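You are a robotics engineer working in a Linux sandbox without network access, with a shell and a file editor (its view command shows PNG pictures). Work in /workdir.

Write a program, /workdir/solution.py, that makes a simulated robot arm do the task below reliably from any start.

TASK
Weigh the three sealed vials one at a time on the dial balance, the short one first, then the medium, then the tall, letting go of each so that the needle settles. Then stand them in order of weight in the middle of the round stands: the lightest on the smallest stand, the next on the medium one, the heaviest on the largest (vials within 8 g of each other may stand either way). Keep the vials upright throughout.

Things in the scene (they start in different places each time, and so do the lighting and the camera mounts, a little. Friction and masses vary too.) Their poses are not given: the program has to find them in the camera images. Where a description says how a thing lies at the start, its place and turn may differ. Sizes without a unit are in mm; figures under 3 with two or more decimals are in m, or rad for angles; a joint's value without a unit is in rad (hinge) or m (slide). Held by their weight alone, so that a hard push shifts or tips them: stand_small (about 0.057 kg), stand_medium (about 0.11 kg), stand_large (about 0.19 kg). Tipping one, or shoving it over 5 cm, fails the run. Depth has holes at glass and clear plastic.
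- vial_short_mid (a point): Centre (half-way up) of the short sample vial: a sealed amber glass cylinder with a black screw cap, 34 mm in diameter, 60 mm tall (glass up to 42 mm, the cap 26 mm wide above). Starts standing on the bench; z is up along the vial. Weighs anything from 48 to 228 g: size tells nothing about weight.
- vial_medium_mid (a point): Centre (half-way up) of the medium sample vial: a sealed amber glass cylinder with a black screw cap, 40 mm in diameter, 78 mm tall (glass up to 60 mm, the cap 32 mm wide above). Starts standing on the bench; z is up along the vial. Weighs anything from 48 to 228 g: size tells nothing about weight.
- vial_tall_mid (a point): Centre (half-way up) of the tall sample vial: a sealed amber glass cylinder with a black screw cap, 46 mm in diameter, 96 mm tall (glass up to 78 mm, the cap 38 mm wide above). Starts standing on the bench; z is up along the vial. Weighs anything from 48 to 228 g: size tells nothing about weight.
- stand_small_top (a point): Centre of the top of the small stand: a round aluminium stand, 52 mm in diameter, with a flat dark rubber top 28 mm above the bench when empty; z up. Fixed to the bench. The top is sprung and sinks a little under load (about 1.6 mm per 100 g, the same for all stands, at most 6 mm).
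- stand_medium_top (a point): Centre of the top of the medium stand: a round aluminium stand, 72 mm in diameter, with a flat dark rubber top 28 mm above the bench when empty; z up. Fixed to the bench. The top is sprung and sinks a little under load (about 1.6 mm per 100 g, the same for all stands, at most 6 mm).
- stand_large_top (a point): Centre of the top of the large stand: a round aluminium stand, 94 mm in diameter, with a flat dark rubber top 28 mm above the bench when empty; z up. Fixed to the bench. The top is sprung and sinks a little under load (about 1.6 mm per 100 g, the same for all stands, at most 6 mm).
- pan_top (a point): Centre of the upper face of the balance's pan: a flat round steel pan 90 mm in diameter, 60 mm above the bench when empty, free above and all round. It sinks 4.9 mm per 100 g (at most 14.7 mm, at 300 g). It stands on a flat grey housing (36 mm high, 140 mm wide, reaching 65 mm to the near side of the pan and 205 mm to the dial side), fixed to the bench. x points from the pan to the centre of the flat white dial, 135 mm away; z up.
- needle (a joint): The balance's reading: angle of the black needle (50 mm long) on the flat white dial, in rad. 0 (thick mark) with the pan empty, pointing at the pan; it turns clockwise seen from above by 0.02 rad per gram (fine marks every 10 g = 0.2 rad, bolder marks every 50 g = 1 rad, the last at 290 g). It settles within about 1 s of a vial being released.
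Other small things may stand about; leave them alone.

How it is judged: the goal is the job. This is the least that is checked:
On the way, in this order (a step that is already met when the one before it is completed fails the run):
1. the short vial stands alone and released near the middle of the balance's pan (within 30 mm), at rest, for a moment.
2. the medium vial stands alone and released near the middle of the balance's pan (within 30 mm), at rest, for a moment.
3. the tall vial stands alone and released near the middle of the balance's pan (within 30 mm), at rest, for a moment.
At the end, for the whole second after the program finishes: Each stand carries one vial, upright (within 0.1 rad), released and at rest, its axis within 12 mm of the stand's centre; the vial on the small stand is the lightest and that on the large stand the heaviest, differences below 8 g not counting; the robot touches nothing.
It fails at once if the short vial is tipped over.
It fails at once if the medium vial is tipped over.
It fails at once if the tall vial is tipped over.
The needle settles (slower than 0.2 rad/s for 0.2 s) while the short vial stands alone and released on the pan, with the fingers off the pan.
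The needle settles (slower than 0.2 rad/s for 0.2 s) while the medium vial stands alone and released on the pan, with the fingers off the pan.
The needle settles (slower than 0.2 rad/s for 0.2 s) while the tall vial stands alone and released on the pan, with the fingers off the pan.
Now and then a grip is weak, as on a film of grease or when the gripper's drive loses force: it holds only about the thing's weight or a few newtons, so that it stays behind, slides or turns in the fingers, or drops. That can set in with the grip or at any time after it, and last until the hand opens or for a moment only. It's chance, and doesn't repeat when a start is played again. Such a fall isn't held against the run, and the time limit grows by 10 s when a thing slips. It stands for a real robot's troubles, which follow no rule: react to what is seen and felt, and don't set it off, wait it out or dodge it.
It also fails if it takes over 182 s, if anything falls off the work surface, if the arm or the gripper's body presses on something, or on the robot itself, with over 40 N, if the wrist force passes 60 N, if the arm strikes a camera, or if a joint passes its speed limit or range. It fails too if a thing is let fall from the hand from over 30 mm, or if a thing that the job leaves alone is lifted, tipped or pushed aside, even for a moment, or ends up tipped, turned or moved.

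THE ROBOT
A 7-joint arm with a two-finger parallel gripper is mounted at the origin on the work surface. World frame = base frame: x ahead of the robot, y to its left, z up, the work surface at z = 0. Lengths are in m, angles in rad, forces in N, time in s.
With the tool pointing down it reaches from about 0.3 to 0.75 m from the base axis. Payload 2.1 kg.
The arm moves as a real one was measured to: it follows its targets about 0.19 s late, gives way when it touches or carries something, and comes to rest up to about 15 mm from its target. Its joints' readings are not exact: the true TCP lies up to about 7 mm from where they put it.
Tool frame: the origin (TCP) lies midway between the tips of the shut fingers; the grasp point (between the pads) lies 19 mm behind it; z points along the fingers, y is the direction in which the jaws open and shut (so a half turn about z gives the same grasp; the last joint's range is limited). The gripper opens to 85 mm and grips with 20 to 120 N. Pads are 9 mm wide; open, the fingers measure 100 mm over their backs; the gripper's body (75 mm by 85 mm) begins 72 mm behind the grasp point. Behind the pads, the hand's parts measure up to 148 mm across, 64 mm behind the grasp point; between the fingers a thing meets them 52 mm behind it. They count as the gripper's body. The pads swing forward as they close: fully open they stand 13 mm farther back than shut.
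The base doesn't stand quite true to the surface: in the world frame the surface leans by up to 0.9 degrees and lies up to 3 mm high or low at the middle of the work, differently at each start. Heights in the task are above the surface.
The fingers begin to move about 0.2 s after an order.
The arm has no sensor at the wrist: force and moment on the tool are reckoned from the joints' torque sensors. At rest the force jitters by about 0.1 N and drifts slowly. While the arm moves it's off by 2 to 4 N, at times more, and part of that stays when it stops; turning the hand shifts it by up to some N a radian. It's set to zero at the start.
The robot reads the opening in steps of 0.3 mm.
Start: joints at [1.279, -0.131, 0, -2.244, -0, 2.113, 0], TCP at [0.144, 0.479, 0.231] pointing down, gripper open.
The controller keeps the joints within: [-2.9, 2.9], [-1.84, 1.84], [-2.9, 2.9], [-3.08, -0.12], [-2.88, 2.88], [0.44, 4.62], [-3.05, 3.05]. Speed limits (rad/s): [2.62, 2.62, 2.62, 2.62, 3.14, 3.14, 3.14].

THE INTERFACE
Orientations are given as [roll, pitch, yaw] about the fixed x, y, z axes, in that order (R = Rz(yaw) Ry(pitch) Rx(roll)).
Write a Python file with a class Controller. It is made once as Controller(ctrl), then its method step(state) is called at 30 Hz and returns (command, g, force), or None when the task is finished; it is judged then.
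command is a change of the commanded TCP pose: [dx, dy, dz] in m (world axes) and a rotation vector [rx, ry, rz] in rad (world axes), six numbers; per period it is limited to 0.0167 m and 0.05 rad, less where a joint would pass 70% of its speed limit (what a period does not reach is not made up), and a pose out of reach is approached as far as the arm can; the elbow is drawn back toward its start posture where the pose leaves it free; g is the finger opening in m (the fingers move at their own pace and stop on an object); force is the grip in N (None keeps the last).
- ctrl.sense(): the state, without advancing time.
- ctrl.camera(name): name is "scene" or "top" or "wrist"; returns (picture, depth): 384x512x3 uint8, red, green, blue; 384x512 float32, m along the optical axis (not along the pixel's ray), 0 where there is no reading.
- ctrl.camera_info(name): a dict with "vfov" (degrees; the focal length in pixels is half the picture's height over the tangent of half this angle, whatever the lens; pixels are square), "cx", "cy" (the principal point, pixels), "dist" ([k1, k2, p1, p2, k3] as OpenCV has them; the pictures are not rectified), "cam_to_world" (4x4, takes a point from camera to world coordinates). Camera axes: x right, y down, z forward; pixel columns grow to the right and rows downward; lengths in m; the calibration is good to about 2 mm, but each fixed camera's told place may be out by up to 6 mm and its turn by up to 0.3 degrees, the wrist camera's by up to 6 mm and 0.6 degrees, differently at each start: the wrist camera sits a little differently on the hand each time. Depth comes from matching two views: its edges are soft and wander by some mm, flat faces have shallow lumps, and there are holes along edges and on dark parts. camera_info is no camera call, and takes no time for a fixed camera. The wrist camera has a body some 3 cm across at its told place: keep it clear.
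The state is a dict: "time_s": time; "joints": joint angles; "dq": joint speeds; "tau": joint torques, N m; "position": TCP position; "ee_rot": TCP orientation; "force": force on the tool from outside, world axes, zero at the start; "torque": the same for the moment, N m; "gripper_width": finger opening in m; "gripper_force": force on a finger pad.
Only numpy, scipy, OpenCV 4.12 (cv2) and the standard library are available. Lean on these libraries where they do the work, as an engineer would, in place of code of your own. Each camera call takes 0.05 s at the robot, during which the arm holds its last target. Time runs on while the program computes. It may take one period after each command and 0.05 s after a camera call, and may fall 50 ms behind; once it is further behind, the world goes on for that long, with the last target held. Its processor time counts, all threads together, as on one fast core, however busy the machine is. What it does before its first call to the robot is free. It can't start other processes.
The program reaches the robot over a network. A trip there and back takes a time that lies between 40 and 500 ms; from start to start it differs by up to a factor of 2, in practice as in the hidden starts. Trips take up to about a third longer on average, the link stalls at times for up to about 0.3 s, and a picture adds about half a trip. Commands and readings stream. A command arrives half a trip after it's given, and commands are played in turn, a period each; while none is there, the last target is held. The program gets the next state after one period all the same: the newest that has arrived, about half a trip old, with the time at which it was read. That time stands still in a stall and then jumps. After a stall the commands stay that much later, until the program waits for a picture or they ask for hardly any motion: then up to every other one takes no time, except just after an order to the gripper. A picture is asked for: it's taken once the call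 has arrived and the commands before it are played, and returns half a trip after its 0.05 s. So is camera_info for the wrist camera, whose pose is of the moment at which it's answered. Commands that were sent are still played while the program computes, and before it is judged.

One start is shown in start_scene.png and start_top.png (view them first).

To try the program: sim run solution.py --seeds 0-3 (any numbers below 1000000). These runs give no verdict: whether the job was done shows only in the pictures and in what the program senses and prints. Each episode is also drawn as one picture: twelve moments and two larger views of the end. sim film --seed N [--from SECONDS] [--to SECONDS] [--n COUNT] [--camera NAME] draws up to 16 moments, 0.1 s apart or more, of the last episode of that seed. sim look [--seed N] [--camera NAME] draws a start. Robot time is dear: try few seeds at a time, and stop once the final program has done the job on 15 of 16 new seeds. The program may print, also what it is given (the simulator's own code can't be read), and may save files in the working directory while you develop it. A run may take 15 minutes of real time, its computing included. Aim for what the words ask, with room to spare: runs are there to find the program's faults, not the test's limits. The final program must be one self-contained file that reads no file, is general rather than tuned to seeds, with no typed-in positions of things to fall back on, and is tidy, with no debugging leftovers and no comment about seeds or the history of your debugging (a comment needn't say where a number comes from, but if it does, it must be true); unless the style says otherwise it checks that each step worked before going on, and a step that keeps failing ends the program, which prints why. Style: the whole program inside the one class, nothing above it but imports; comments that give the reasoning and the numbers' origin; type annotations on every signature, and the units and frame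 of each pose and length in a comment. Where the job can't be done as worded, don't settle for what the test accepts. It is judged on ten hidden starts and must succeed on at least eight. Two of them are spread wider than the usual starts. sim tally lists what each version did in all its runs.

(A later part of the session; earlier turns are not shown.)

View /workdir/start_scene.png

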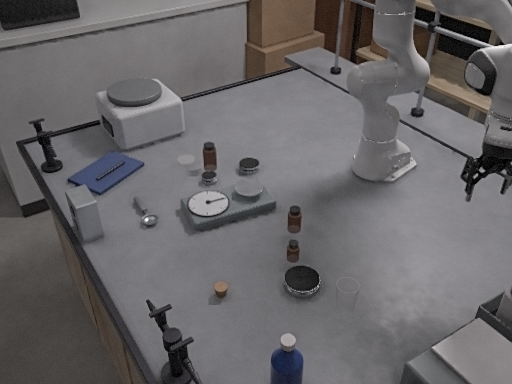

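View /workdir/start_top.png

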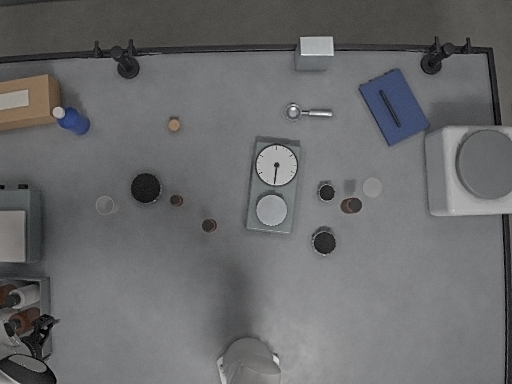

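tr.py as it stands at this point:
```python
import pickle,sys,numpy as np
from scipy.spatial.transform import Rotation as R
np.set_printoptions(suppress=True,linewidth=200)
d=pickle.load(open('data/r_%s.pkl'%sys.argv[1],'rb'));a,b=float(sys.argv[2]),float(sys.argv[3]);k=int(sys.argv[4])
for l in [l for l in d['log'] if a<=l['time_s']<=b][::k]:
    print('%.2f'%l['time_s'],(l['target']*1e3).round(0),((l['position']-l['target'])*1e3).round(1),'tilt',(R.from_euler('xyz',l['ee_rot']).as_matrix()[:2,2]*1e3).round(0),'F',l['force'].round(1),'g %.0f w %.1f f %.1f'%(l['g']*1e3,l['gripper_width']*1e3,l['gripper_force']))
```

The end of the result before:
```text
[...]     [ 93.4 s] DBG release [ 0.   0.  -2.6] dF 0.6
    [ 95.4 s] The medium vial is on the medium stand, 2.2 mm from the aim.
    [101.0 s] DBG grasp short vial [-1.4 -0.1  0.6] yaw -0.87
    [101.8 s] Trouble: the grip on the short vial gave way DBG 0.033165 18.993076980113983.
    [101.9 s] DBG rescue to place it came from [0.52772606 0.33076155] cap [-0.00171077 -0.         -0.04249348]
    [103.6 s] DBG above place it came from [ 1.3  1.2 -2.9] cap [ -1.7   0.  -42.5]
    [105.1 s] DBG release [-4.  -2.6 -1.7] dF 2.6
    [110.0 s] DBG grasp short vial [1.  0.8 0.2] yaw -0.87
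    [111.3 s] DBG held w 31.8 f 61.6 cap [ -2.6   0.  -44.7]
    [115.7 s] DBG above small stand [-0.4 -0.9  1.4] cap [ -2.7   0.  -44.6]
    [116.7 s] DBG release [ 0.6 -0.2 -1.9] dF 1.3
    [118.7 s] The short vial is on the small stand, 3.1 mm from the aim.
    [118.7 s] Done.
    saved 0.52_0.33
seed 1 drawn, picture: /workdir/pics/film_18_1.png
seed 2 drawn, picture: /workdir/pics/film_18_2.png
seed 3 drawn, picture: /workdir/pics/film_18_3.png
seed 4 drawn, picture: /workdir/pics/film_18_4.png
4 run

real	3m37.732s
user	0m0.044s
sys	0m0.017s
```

```bash
cd /workdir; python3 tr.py 0.52_0.33 37.9 45.5 5; echo; python3 tr.py 0.52_0.33 101 106 2; cat > gf.py <<'E'
import pickle,glob,sys,itertools,numpy as np
for fn in sys.argv[1:]:
    d=pickle.load(open(fn,'rb'));print(fn)
    for k,g in itertools.groupby(d['log'],lambda l:l['held']):
        g=[l for l in g if l['g']==0][20:]
        if k and g:
            f=np.array([l['gripper_force'] for l in g]);w=np.array([l['gripper_width'] for l in g])*1e3
            if f.min()<55 or np.ptp(w)>.7: print('  ',k,round(g[0]['time_s'],1),round(g[-1]['time_s'],1),f.min().round(1),f.max().round(1),w.min().round(1),w.max().round(1))
E
python3 gf.py data/r_*
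```

View /workdir/pics/film_18_4.png

```text
37.92 [ 505. -294.   22.] [-0.7 -0.4  1. ] tilt [-9.  5.] F [ 3.3  5.7 -1.1] g 0 w 74.0 f 0.0
38.09 [ 505. -294.   22.] [-0.4 -0.5  0.9] tilt [-8.  5.] F [ 3.2  5.6 -0.9] g 0 w 74.0 f 0.0
38.26 [ 505. -294.   22.] [-0.4 -0.6  0.8] tilt [-8.  4.] F [ 3.3  5.5 -1.1] g 0 w 51.9 f 0.0
38.42 [ 505. -294.   22.] [ 1.1 -1.4  2.2] tilt [-5.  2.] F [ 3.7  5.  -2.7] g 0 w 38.2 f 62.1
38.59 [ 505. -294.   31.] [ 0.9 -1.2 -7.6] tilt [-6.  3.] F [3.5 5.2 0.1] g 0 w 38.2 f 62.0
38.76 [ 505. -294.   45.] [  0.8  -1.2 -21.8] tilt [-6.  3.] F [ 3.8  5.1 -0.5] g 0 w 38.9 f 36.7
38.92 [ 505. -294.   47.] [  0.9  -1.3 -23.5] tilt [-6.  3.] F [ 3.2  5.4 -0.2] g 0 w 38.9 f 36.8
39.09 [ 505. -294.   47.] [  1.4  -1.7 -22.7] tilt [-5.  1.] F [ 3.7  5.4 -3.1] g 0 w 38.9 f 36.6
39.67 [ 505. -294.   59.] [  8.3  -4.8 -18.8] tilt [ 16. -11.] F [ 2.9  5.6 -3. ] g 0 w 38.9 f 36.6
39.83 [ 505. -294.   86.] [  8.1  -4.7 -45.6] tilt [ 16. -11.] F [ 3.2  5.5 -3.3] g 0 w 38.9 f 36.6
40.00 [ 505. -294.  108.] [  6.5  -3.5 -61. ] tilt [10. -7.] F [ 2.9  5.5 -3.7] g 0 w 38.9 f 36.6
40.17 [ 505. -293.  113.] [  4.4  -2.9 -40.8] tilt [ 8. -4.] F [ 3.7  5.4 -3. ] g 0 w 38.9 f 36.6
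40.33 [ 508. -280.  113.] [ -0.3 -13.6 -11.8] tilt [11. -3.] F [ 3.5  4.  -1.2] g 0 w 38.9 f 36.6
40.50 [ 514. -257.  113.] [ -7.5 -35.2   0.1] tilt [14. -3.] F [ 2.7  2.9 -1.6] g 0 w 38.9 f 36.6
40.67 [ 523. -225.  113.] [-15.9 -56.2  -3.6] tilt [6. 4.] F [ 3.5  3.7 -0.9] g 0 w 38.9 f 36.6
40.83 [ 532. -189.  113.] [-19.9 -68.2  -7.8] tilt [-4.  9.] F [ 4.1  2.1 -2.2] g 0 w 38.9 f 36.5
41.00 [ 540. -155.  113.] [-18.6 -67.6  -8.1] tilt [-8. 11.] F [ 4.3  4.  -1.2] g 0 w 38.9 f 36.5
41.17 [ 547. -128.  113.] [-15.4 -56.9  -5.8] tilt [-9. 11.] F [ 4.4  3.8 -2. ] g 0 w 38.9 f 36.5
41.33 [ 552. -110.  113.] [-11.1 -38.8  -2.6] tilt [-7.  9.] F [ 5.5  3.7 -2.1] g 0 w 38.9 f 36.5
41.50 [ 553. -106.  112.] [ -5.9 -15.8   0.3] tilt [-4.  8.] F [ 6.7  3.2 -2.2] g 0 w 38.9 f 36.5
41.67 [ 553. -106.  107.] [-2.4  0.3  6.8] tilt [-3.  6.] F [ 6.3  2.3 -1.3] g 0 w 38.9 f 36.5
42.05 [ 553. -107.  100.] [-5.3  5.1 10.7] tilt [-11.   6.] F [ 6.2  2.4 -1. ] g 0 w 38.9 f 36.6
42.22 [ 552. -108.   89.] [-5.4  6.1 20.8] tilt [-12.   6.] F [ 6.6  2.6 -0.3] g 0 w 38.9 f 36.6
42.38 [ 552. -108.   88.] [-9.   6.5 18.8] tilt [-19.   7.] F [6.1 2.6 0.1] g 0 w 38.9 f 36.6
42.55 [ 552. -108.   88.] [-11.3   5.2  11.8] tilt [-21.   6.] F [ 6.5  3.1 -0.6] g 0 w 38.9 f 36.6
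42.72 [ 552. -108.   88.] [-10.7   3.5   7.6] tilt [-21.   5.] F [ 6.6  2.7 -0.3] g 0 w 38.9 f 36.6
42.88 [ 552. -108.   88.] [-9.6  2.6  7.1] tilt [-17.   4.] F [ 6.6  2.8 -0.4] g 0 w 38.9 f 36.6
43.05 [ 552. -108.   88.] [-8.3  2.   7.5] tilt [-12.   3.] F [ 6.6  3.1 -1.1] g 0 w 38.9 f 36.6
43.22 [ 552. -108.   88.] [-6.4  1.5  7.6] tilt [-9.  2.] F [ 6.   3.  -1.5] g 0 w 38.9 f 36.6
43.38 [ 552. -108.   88.] [-4.1  0.7  5.8] tilt [-6.  1.] F [ 5.8  3.2 -1.5] g 0 w 38.9 f 36.6
43.55 [ 552. -108.   88.] [-1.9  0.1  2.8] tilt [-5.  1.] F [ 6.2  3.2 -1.1] g 0 w 38.9 f 36.6
43.72 [ 552. -108.   88.] [-0.1 -0.4  0.1] tilt [-4.  0.] F [ 5.9  3.7 -1.1] g 0 w 38.9 f 36.6
43.88 [ 552. -108.   87.] [ 1.  -0.7 -0.5] tilt [-4. -0.] F [ 6.1  3.3 -1.3] g 0 w 38.9 f 36.6
44.05 [ 552. -108.   85.] [ 1.5 -0.8  1.7] tilt [-3. -0.] F [ 6.2  3.5 -1.4] g 0 w 38.9 f 36.6
44.22 [ 552. -108.   82.] [ 1.8 -0.9  4. ] tilt [-2. -1.] F [ 6.1  3.5 -1.5] g 0 w 38.9 f 36.6
44.38 [ 552. -108.   80.] [ 2.1 -1.   5.1] tilt [-2. -1.] F [ 5.9  4.  -1.2] g 0 w 38.9 f 36.6
44.55 [ 552. -108.   77.] [ 2.4 -1.   5.2] tilt [-2. -1.] F [ 6.1  3.9 -0.6] g 0 w 38.9 f 36.6
44.72 [ 552. -108.   76.] [ 2.8 -1.1  5. ] tilt [-1. -1.] F [5.9 3.9 0.3] g 0 w 38.9 f 36.6
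44.88 [ 552. -108.   76.] [ 3.2 -1.2  3.5] tilt [-0. -1.] F [6.  3.7 0.5] g 74 w 38.9 f 36.6
45.05 [ 552. -108.   76.] [ 3.3 -1.3  2.4] tilt [-0. -2.] F [5.7 4.  0.2] g 74 w 38.9 f 36.6
45.22 [ 552. -108.   76.] [ 3.7 -1.3  2.3] tilt [ 1. -2.] F [5.5 3.6 0.5] g 74 w 55.9 f 0.0
45.38 [ 552. -108.   83.] [ 3.9 -1.4 -4.5] tilt [ 2. -2.] F [5.4 3.4 0.5] g 74 w 74.0 f 0.0

101.01 [528. 331.  14.] [-1.2  0.1  0.6] tilt [-1. -5.] F [3.7 4.6 1.8] g 0 w 68.0 f 0.0
101.08 [528. 331.  14.] [-1.1  0.2  0.6] tilt [-1. -4.] F [3.6 4.7 2. ] g 0 w 68.0 f 0.0
101.14 [528. 331.  14.] [-0.9  0.2  0.6] tilt [-1. -3.] F [3.7 4.6 1.9] g 0 w 68.0 f 0.0
101.21 [528. 331.  14.] [-0.8  0.2  0.6] tilt [-1. -3.] F [3.6 4.6 1.9] g 0 w 68.0 f 0.0
101.28 [528. 331.  14.] [-0.7  0.1  0.5] tilt [-1. -2.] F [3.5 4.4 1.7] g 0 w 68.0 f 0.0
101.34 [528. 331.  14.] [-0.7  0.1  0.5] tilt [-1. -2.] F [3.4 4.6 1.5] g 0 w 61.0 f 0.0
101.41 [528. 331.  14.] [-0.7  0.1  0.4] tilt [-1. -2.] F [3.4 4.6 1.6] g 0 w 50.9 f 0.0
101.47 [528. 331.  14.] [-0.7  0.1  0.4] tilt [-1. -2.] F [3.3 4.4 1.7] g 0 w 40.9 f 0.0
101.54 [528. 331.  14.] [-0.4  0.4  0.7] tilt [-0. -2.] F [3.6 4.6 1.6] g 0 w 31.8 f 61.2
101.61 [528. 331.  14.] [0.1 0.8 1.4] tilt [ 1. -1.] F [3.  4.8 0.5] g 0 w 31.5 f 61.7
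101.67 [528. 331.  16.] [-0.1  0.7 -0.5] tilt [ 1. -1.] F [3.1 4.8 0.2] g 0 w 31.5 f 61.7
101.74 [528. 331.  20.] [-0.1  0.6 -5.1] tilt [ 1. -1.] F [3.2 4.7 0.2] g 0 w 31.5 f 61.8
101.81 [528. 331.  23.] [-0.1  0.6 -8.2] tilt [ 0. -1.] F [3.3 4.8 0.4] g 0 w 33.2 f 19.0
101.88 [528. 331.  23.] [-0.1  0.6 -8.2] tilt [ 0. -1.] F [3.1 4.7 0.4] g 0 w 33.5 f 11.9
102.37 [528. 330.  22.] [ 0.   1.6 -5.7] tilt [2. 1.] F [3.2 5.  0. ] g 0 w 33.5 f 10.8
102.43 [529. 329.  21.] [-0.5  2.3 -4.8] tilt [2. 1.] F [ 3.1  5.  -0.1] g 0 w 33.5 f 10.8
102.50 [529. 329.  21.] [-0.5  2.3 -4.8] tilt [2. 1.] F [ 3.3  5.  -0.1] g 0 w 33.5 f 10.8
102.57 [529. 329.  21.] [-0.5  2.3 -4.8] tilt [2. 1.] F [ 3.1  5.  -0.1] g 0 w 33.5 f 10.8
102.63 [529. 329.  21.] [-0.4  2.  -4.8] tilt [2. 1.] F [ 3.2  5.  -0. ] g 0 w 33.5 f 10.8
102.70 [529. 329.  21.] [-0.1  1.5 -4.9] tilt [2. 1.] F [ 3.1  5.  -0. ] g 0 w 33.5 f 10.8
102.77 [529. 329.  21.] [ 0.2  1.  -4.9] tilt [2. 1.] F [ 3.1  5.1 -0.3] g 0 w 33.5 f 10.8
102.83 [529. 329.  21.] [ 0.5  0.5 -4.9] tilt [1. 1.] F [ 2.9  5.  -0.6] g 0 w 33.5 f 10.8
102.90 [529. 329.  21.] [ 0.7  0.2 -5. ] tilt [1. 1.] F [ 2.9  5.  -0.3] g 0 w 33.5 f 10.8
102.97 [529. 329.  21.] [ 0.7  0.1 -5. ] tilt [1. 1.] F [ 2.8  5.3 -0.6] g 0 w 33.5 f 10.8
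103.03 [529. 329.  21.] [ 0.7  0.1 -5. ] tilt [1. 1.] F [ 2.9  5.3 -0.5] g 0 w 33.5 f 10.8
103.10 [529. 329.  21.] [ 0.6  0.2 -5.1] tilt [1. 1.] F [ 3.1  5.2 -0.4] g 0 w 33.5 f 10.8
103.17 [529. 329.  21.] [ 0.5  0.3 -5.1] tilt [1. 1.] F [ 3.   5.2 -0.1] g 0 w 33.5 f 10.8
103.23 [529. 329.  21.] [ 0.4  0.4 -5.1] tilt [1. 1.] F [ 3.   5.2 -0.3] g 0 w 33.5 f 10.8
103.30 [529. 329.  21.] [ 0.4  0.6 -5.1] tilt [1. 1.] F [ 3.   5.1 -0.3] g 0 w 33.5 f 10.8
103.37 [529. 329.  21.] [ 0.4  0.7 -4.9] tilt [1. 1.] F [ 3.1  5.  -0.5] g 0 w 33.5 f 10.8
103.42 [529. 329.  21.] [ 0.5  0.8 -4.5] tilt [2. 1.] F [ 3.1  4.8 -0.8] g 0 w 33.5 f 10.8
103.50 [529. 329.  21.] [ 0.8  1.  -3.9] tilt [3. 2.] F [ 3.2  4.5 -0.8] g 0 w 33.5 f 10.8
103.57 [529. 329.  21.] [ 1.1  1.1 -3.2] tilt [3. 2.] F [ 3.1  4.7 -0.9] g 0 w 33.5 f 10.8
103.63 [529. 329.  20.] [ 1.4  1.2 -1.5] tilt [4. 3.] F [ 2.9  4.9 -1. ] g 0 w 33.5 f 10.8
103.70 [529. 329.  19.] [1.8 1.4 0.2] tilt [5. 4.] F [ 3.   4.8 -1.2] g 0 w 33.5 f 10.8
103.77 [529. 329.  18.] [2.1 1.5 1.9] tilt [6. 4.] F [ 3.   5.1 -1.3] g 0 w 33.5 f 10.8
103.83 [529. 329.  17.] [2.3 1.6 3.4] tilt [7. 5.] F [ 2.7  5.2 -1.2] g 0 w 33.5 f 10.8
103.90 [529. 329.  16.] [2.5 1.6 4.6] tilt [7. 5.] F [ 2.7  5.1 -1.3] g 0 w 33.5 f 10.8
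103.97 [529. 329.  15.] [2.5 1.6 5.6] tilt [7. 5.] F [ 2.7  5.1 -1.3] g 0 w 33.5 f 10.8
104.03 [529. 329.  14.] [2.5 1.5 6.6] tilt [7. 5.] F [ 2.8  5.1 -1.4] g 0 w 33.5 f 10.8
104.10 [529. 329.  13.] [2.5 1.5 7.6] tilt [7. 4.] F [ 2.8  5.1 -1.2] g 0 w 33.5 f 10.8
104.17 [529. 329.  12.] [2.4 1.4 8.5] tilt [7. 4.] F [ 3.   5.3 -1.1] g 0 w 33.5 f 10.8
104.23 [529. 329.  11.] [2.2 1.2 9.3] tilt [7. 4.] F [ 3.   5.8 -0.9] g 0 w 33.5 f 10.8
104.30 [529. 329.  10.] [1.7 0.9 9.9] tilt [6. 3.] F [ 3.3  5.7 -0.9] g 0 w 33.5 f 10.8
104.37 [529. 329.   9.] [ 1.1  0.5 10.3] tilt [5. 3.] F [ 3.2  5.6 -0.9] g 0 w 33.5 f 10.8
104.43 [529. 329.   8.] [ 0.4  0.1 10.7] tilt [4. 2.] F [ 3.4  5.6 -0.8] g 0 w 33.5 f 10.8
104.50 [529. 329.   7.] [-0.3 -0.4 11.1] tilt [2. 1.] F [ 3.8  5.6 -0.5] g 0 w 33.5 f 10.8
104.57 [529. 329.   6.] [-1.  -0.8 11.5] tilt [1. 0.] F [ 4.2  5.5 -0.6] g 0 w 33.5 f 10.8
104.63 [529. 329.   5.] [-1.7 -1.2 12. ] tilt [-0. -1.] F [ 4.   5.5 -0.6] g 0 w 33.5 f 10.8
104.70 [529. 329.   4.] [-2.2 -1.5 12.5] tilt [-1. -1.] F [ 4.1  5.8 -0.5] g 0 w 33.5 f 10.8
104.77 [529. 329.   3.] [-2.7 -1.8 13.1] tilt [-2. -2.] F [ 4.   5.9 -0.2] g 0 w 33.5 f 10.8
104.83 [529. 329.   2.] [-3.1 -2.1 13.6] tilt [-3. -3.] F [ 4.   5.7 -0.5] g 0 w 33.5 f 10.8
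104.90 [529. 329.   1.] [-3.4 -2.2 13.9] tilt [-4. -3.] F [ 4.2  5.6 -0.6] g 0 w 33.5 f 10.8
104.97 [529. 329.   0.] [-3.8 -2.5 14.1] tilt [-5. -4.] F [3.7 5.4 0.8] g 0 w 33.5 f 11.0
105.03 [529. 329.   0.] [-4.  -2.6 13.5] tilt [-6. -4.] F [3.9 5.6 1.3] g 0 w 33.5 f 10.8
105.10 [529. 329.   0.] [-4.  -2.6 13.3] tilt [-6. -4.] F [3.7 5.6 1.6] g 68 w 33.5 f 10.8
105.17 [529. 329.   0.] [-4.  -2.6 13. ] tilt [-6. -4.] F [3.8 5.6 1.7] g 68 w 33.5 f 10.8
105.23 [529. 329.   0.] [-4.  -2.5 12.4] tilt [-6. -4.] F [3.9 5.7 1.5] g 68 w 33.5 f 10.8
105.30 [529. 329.   0.] [-3.1 -1.9 13.1] tilt [-4. -3.] F [ 3.5  5.8 -0.3] g 68 w 31.8 f 60.3
105.37 [529. 329.   0.] [-3.3 -2.  12.5] tilt [-4. -3.] F [3.2 5.6 0.6] g 68 w 31.8 f 60.4
105.43 [529. 329.   0.] [-3.3 -2.  12.5] tilt [-4. -3.] F [2.6 5.3 0.1] g 68 w 34.2 f 0.3
105.50 [529. 329.   0.] [-3.7 -2.3 11.5] tilt [-5. -4.] F [ 3.2  5.7 -0. ] g 68 w 43.9 f 0.0
105.57 [529. 329.   0.] [-4.1 -2.5 10.3] tilt [-7. -4.] F [3.2 6.2 0.6] g 68 w 53.9 f 0.0
105.63 [529. 329.   2.] [-4.4 -2.7  7.4] tilt [-7. -5.] F [3.5 6.  0.6] g 68 w 64.0 f 0.0
105.70 [529. 329.   8.] [-4.5 -2.8  1.2] tilt [-8. -5.] F [3.7 5.9 0.5] g 68 w 68.0 f 0.0
105.77 [529. 329.  16.] [-4.6 -2.9 -7.8] tilt [-8. -5.] F [3.8 5.9 0.7] g 68 w 68.0 f 0.0
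105.83 [529. 329.  27.] [ -4.6  -2.9 -18.9] tilt [-8. -5.] F [3.8 5.8 0.8] g 68 w 68.0 f 0.0
105.90 [529. 329.  40.] [ -4.5  -2.8 -31.5] tilt [-8. -5.] F [3.6 5.6 0.6] g 68 w 68.0 f 0.0
105.97 [529. 329.  53.] [ -3.9  -2.4 -44.2] tilt [-7. -4.] F [3.1 5.2 0.3] g 68 w 68.0 f 0.0
data/r_0.48_-0.38.pkl
data/r_0.49_0.10.pkl
data/r_0.50_0.22.pkl
data/r_0.52_0.33.pkl
   medium vial 38.3 44.8 0.0 62.6 38.2 51.9
   short vial 101.6 105.1 10.8 61.8 31.5 33.5
data/r_0.67_0.21.pkl
   medium vial 36.5 42.6 47.6 62.0 38.2 38.5
```

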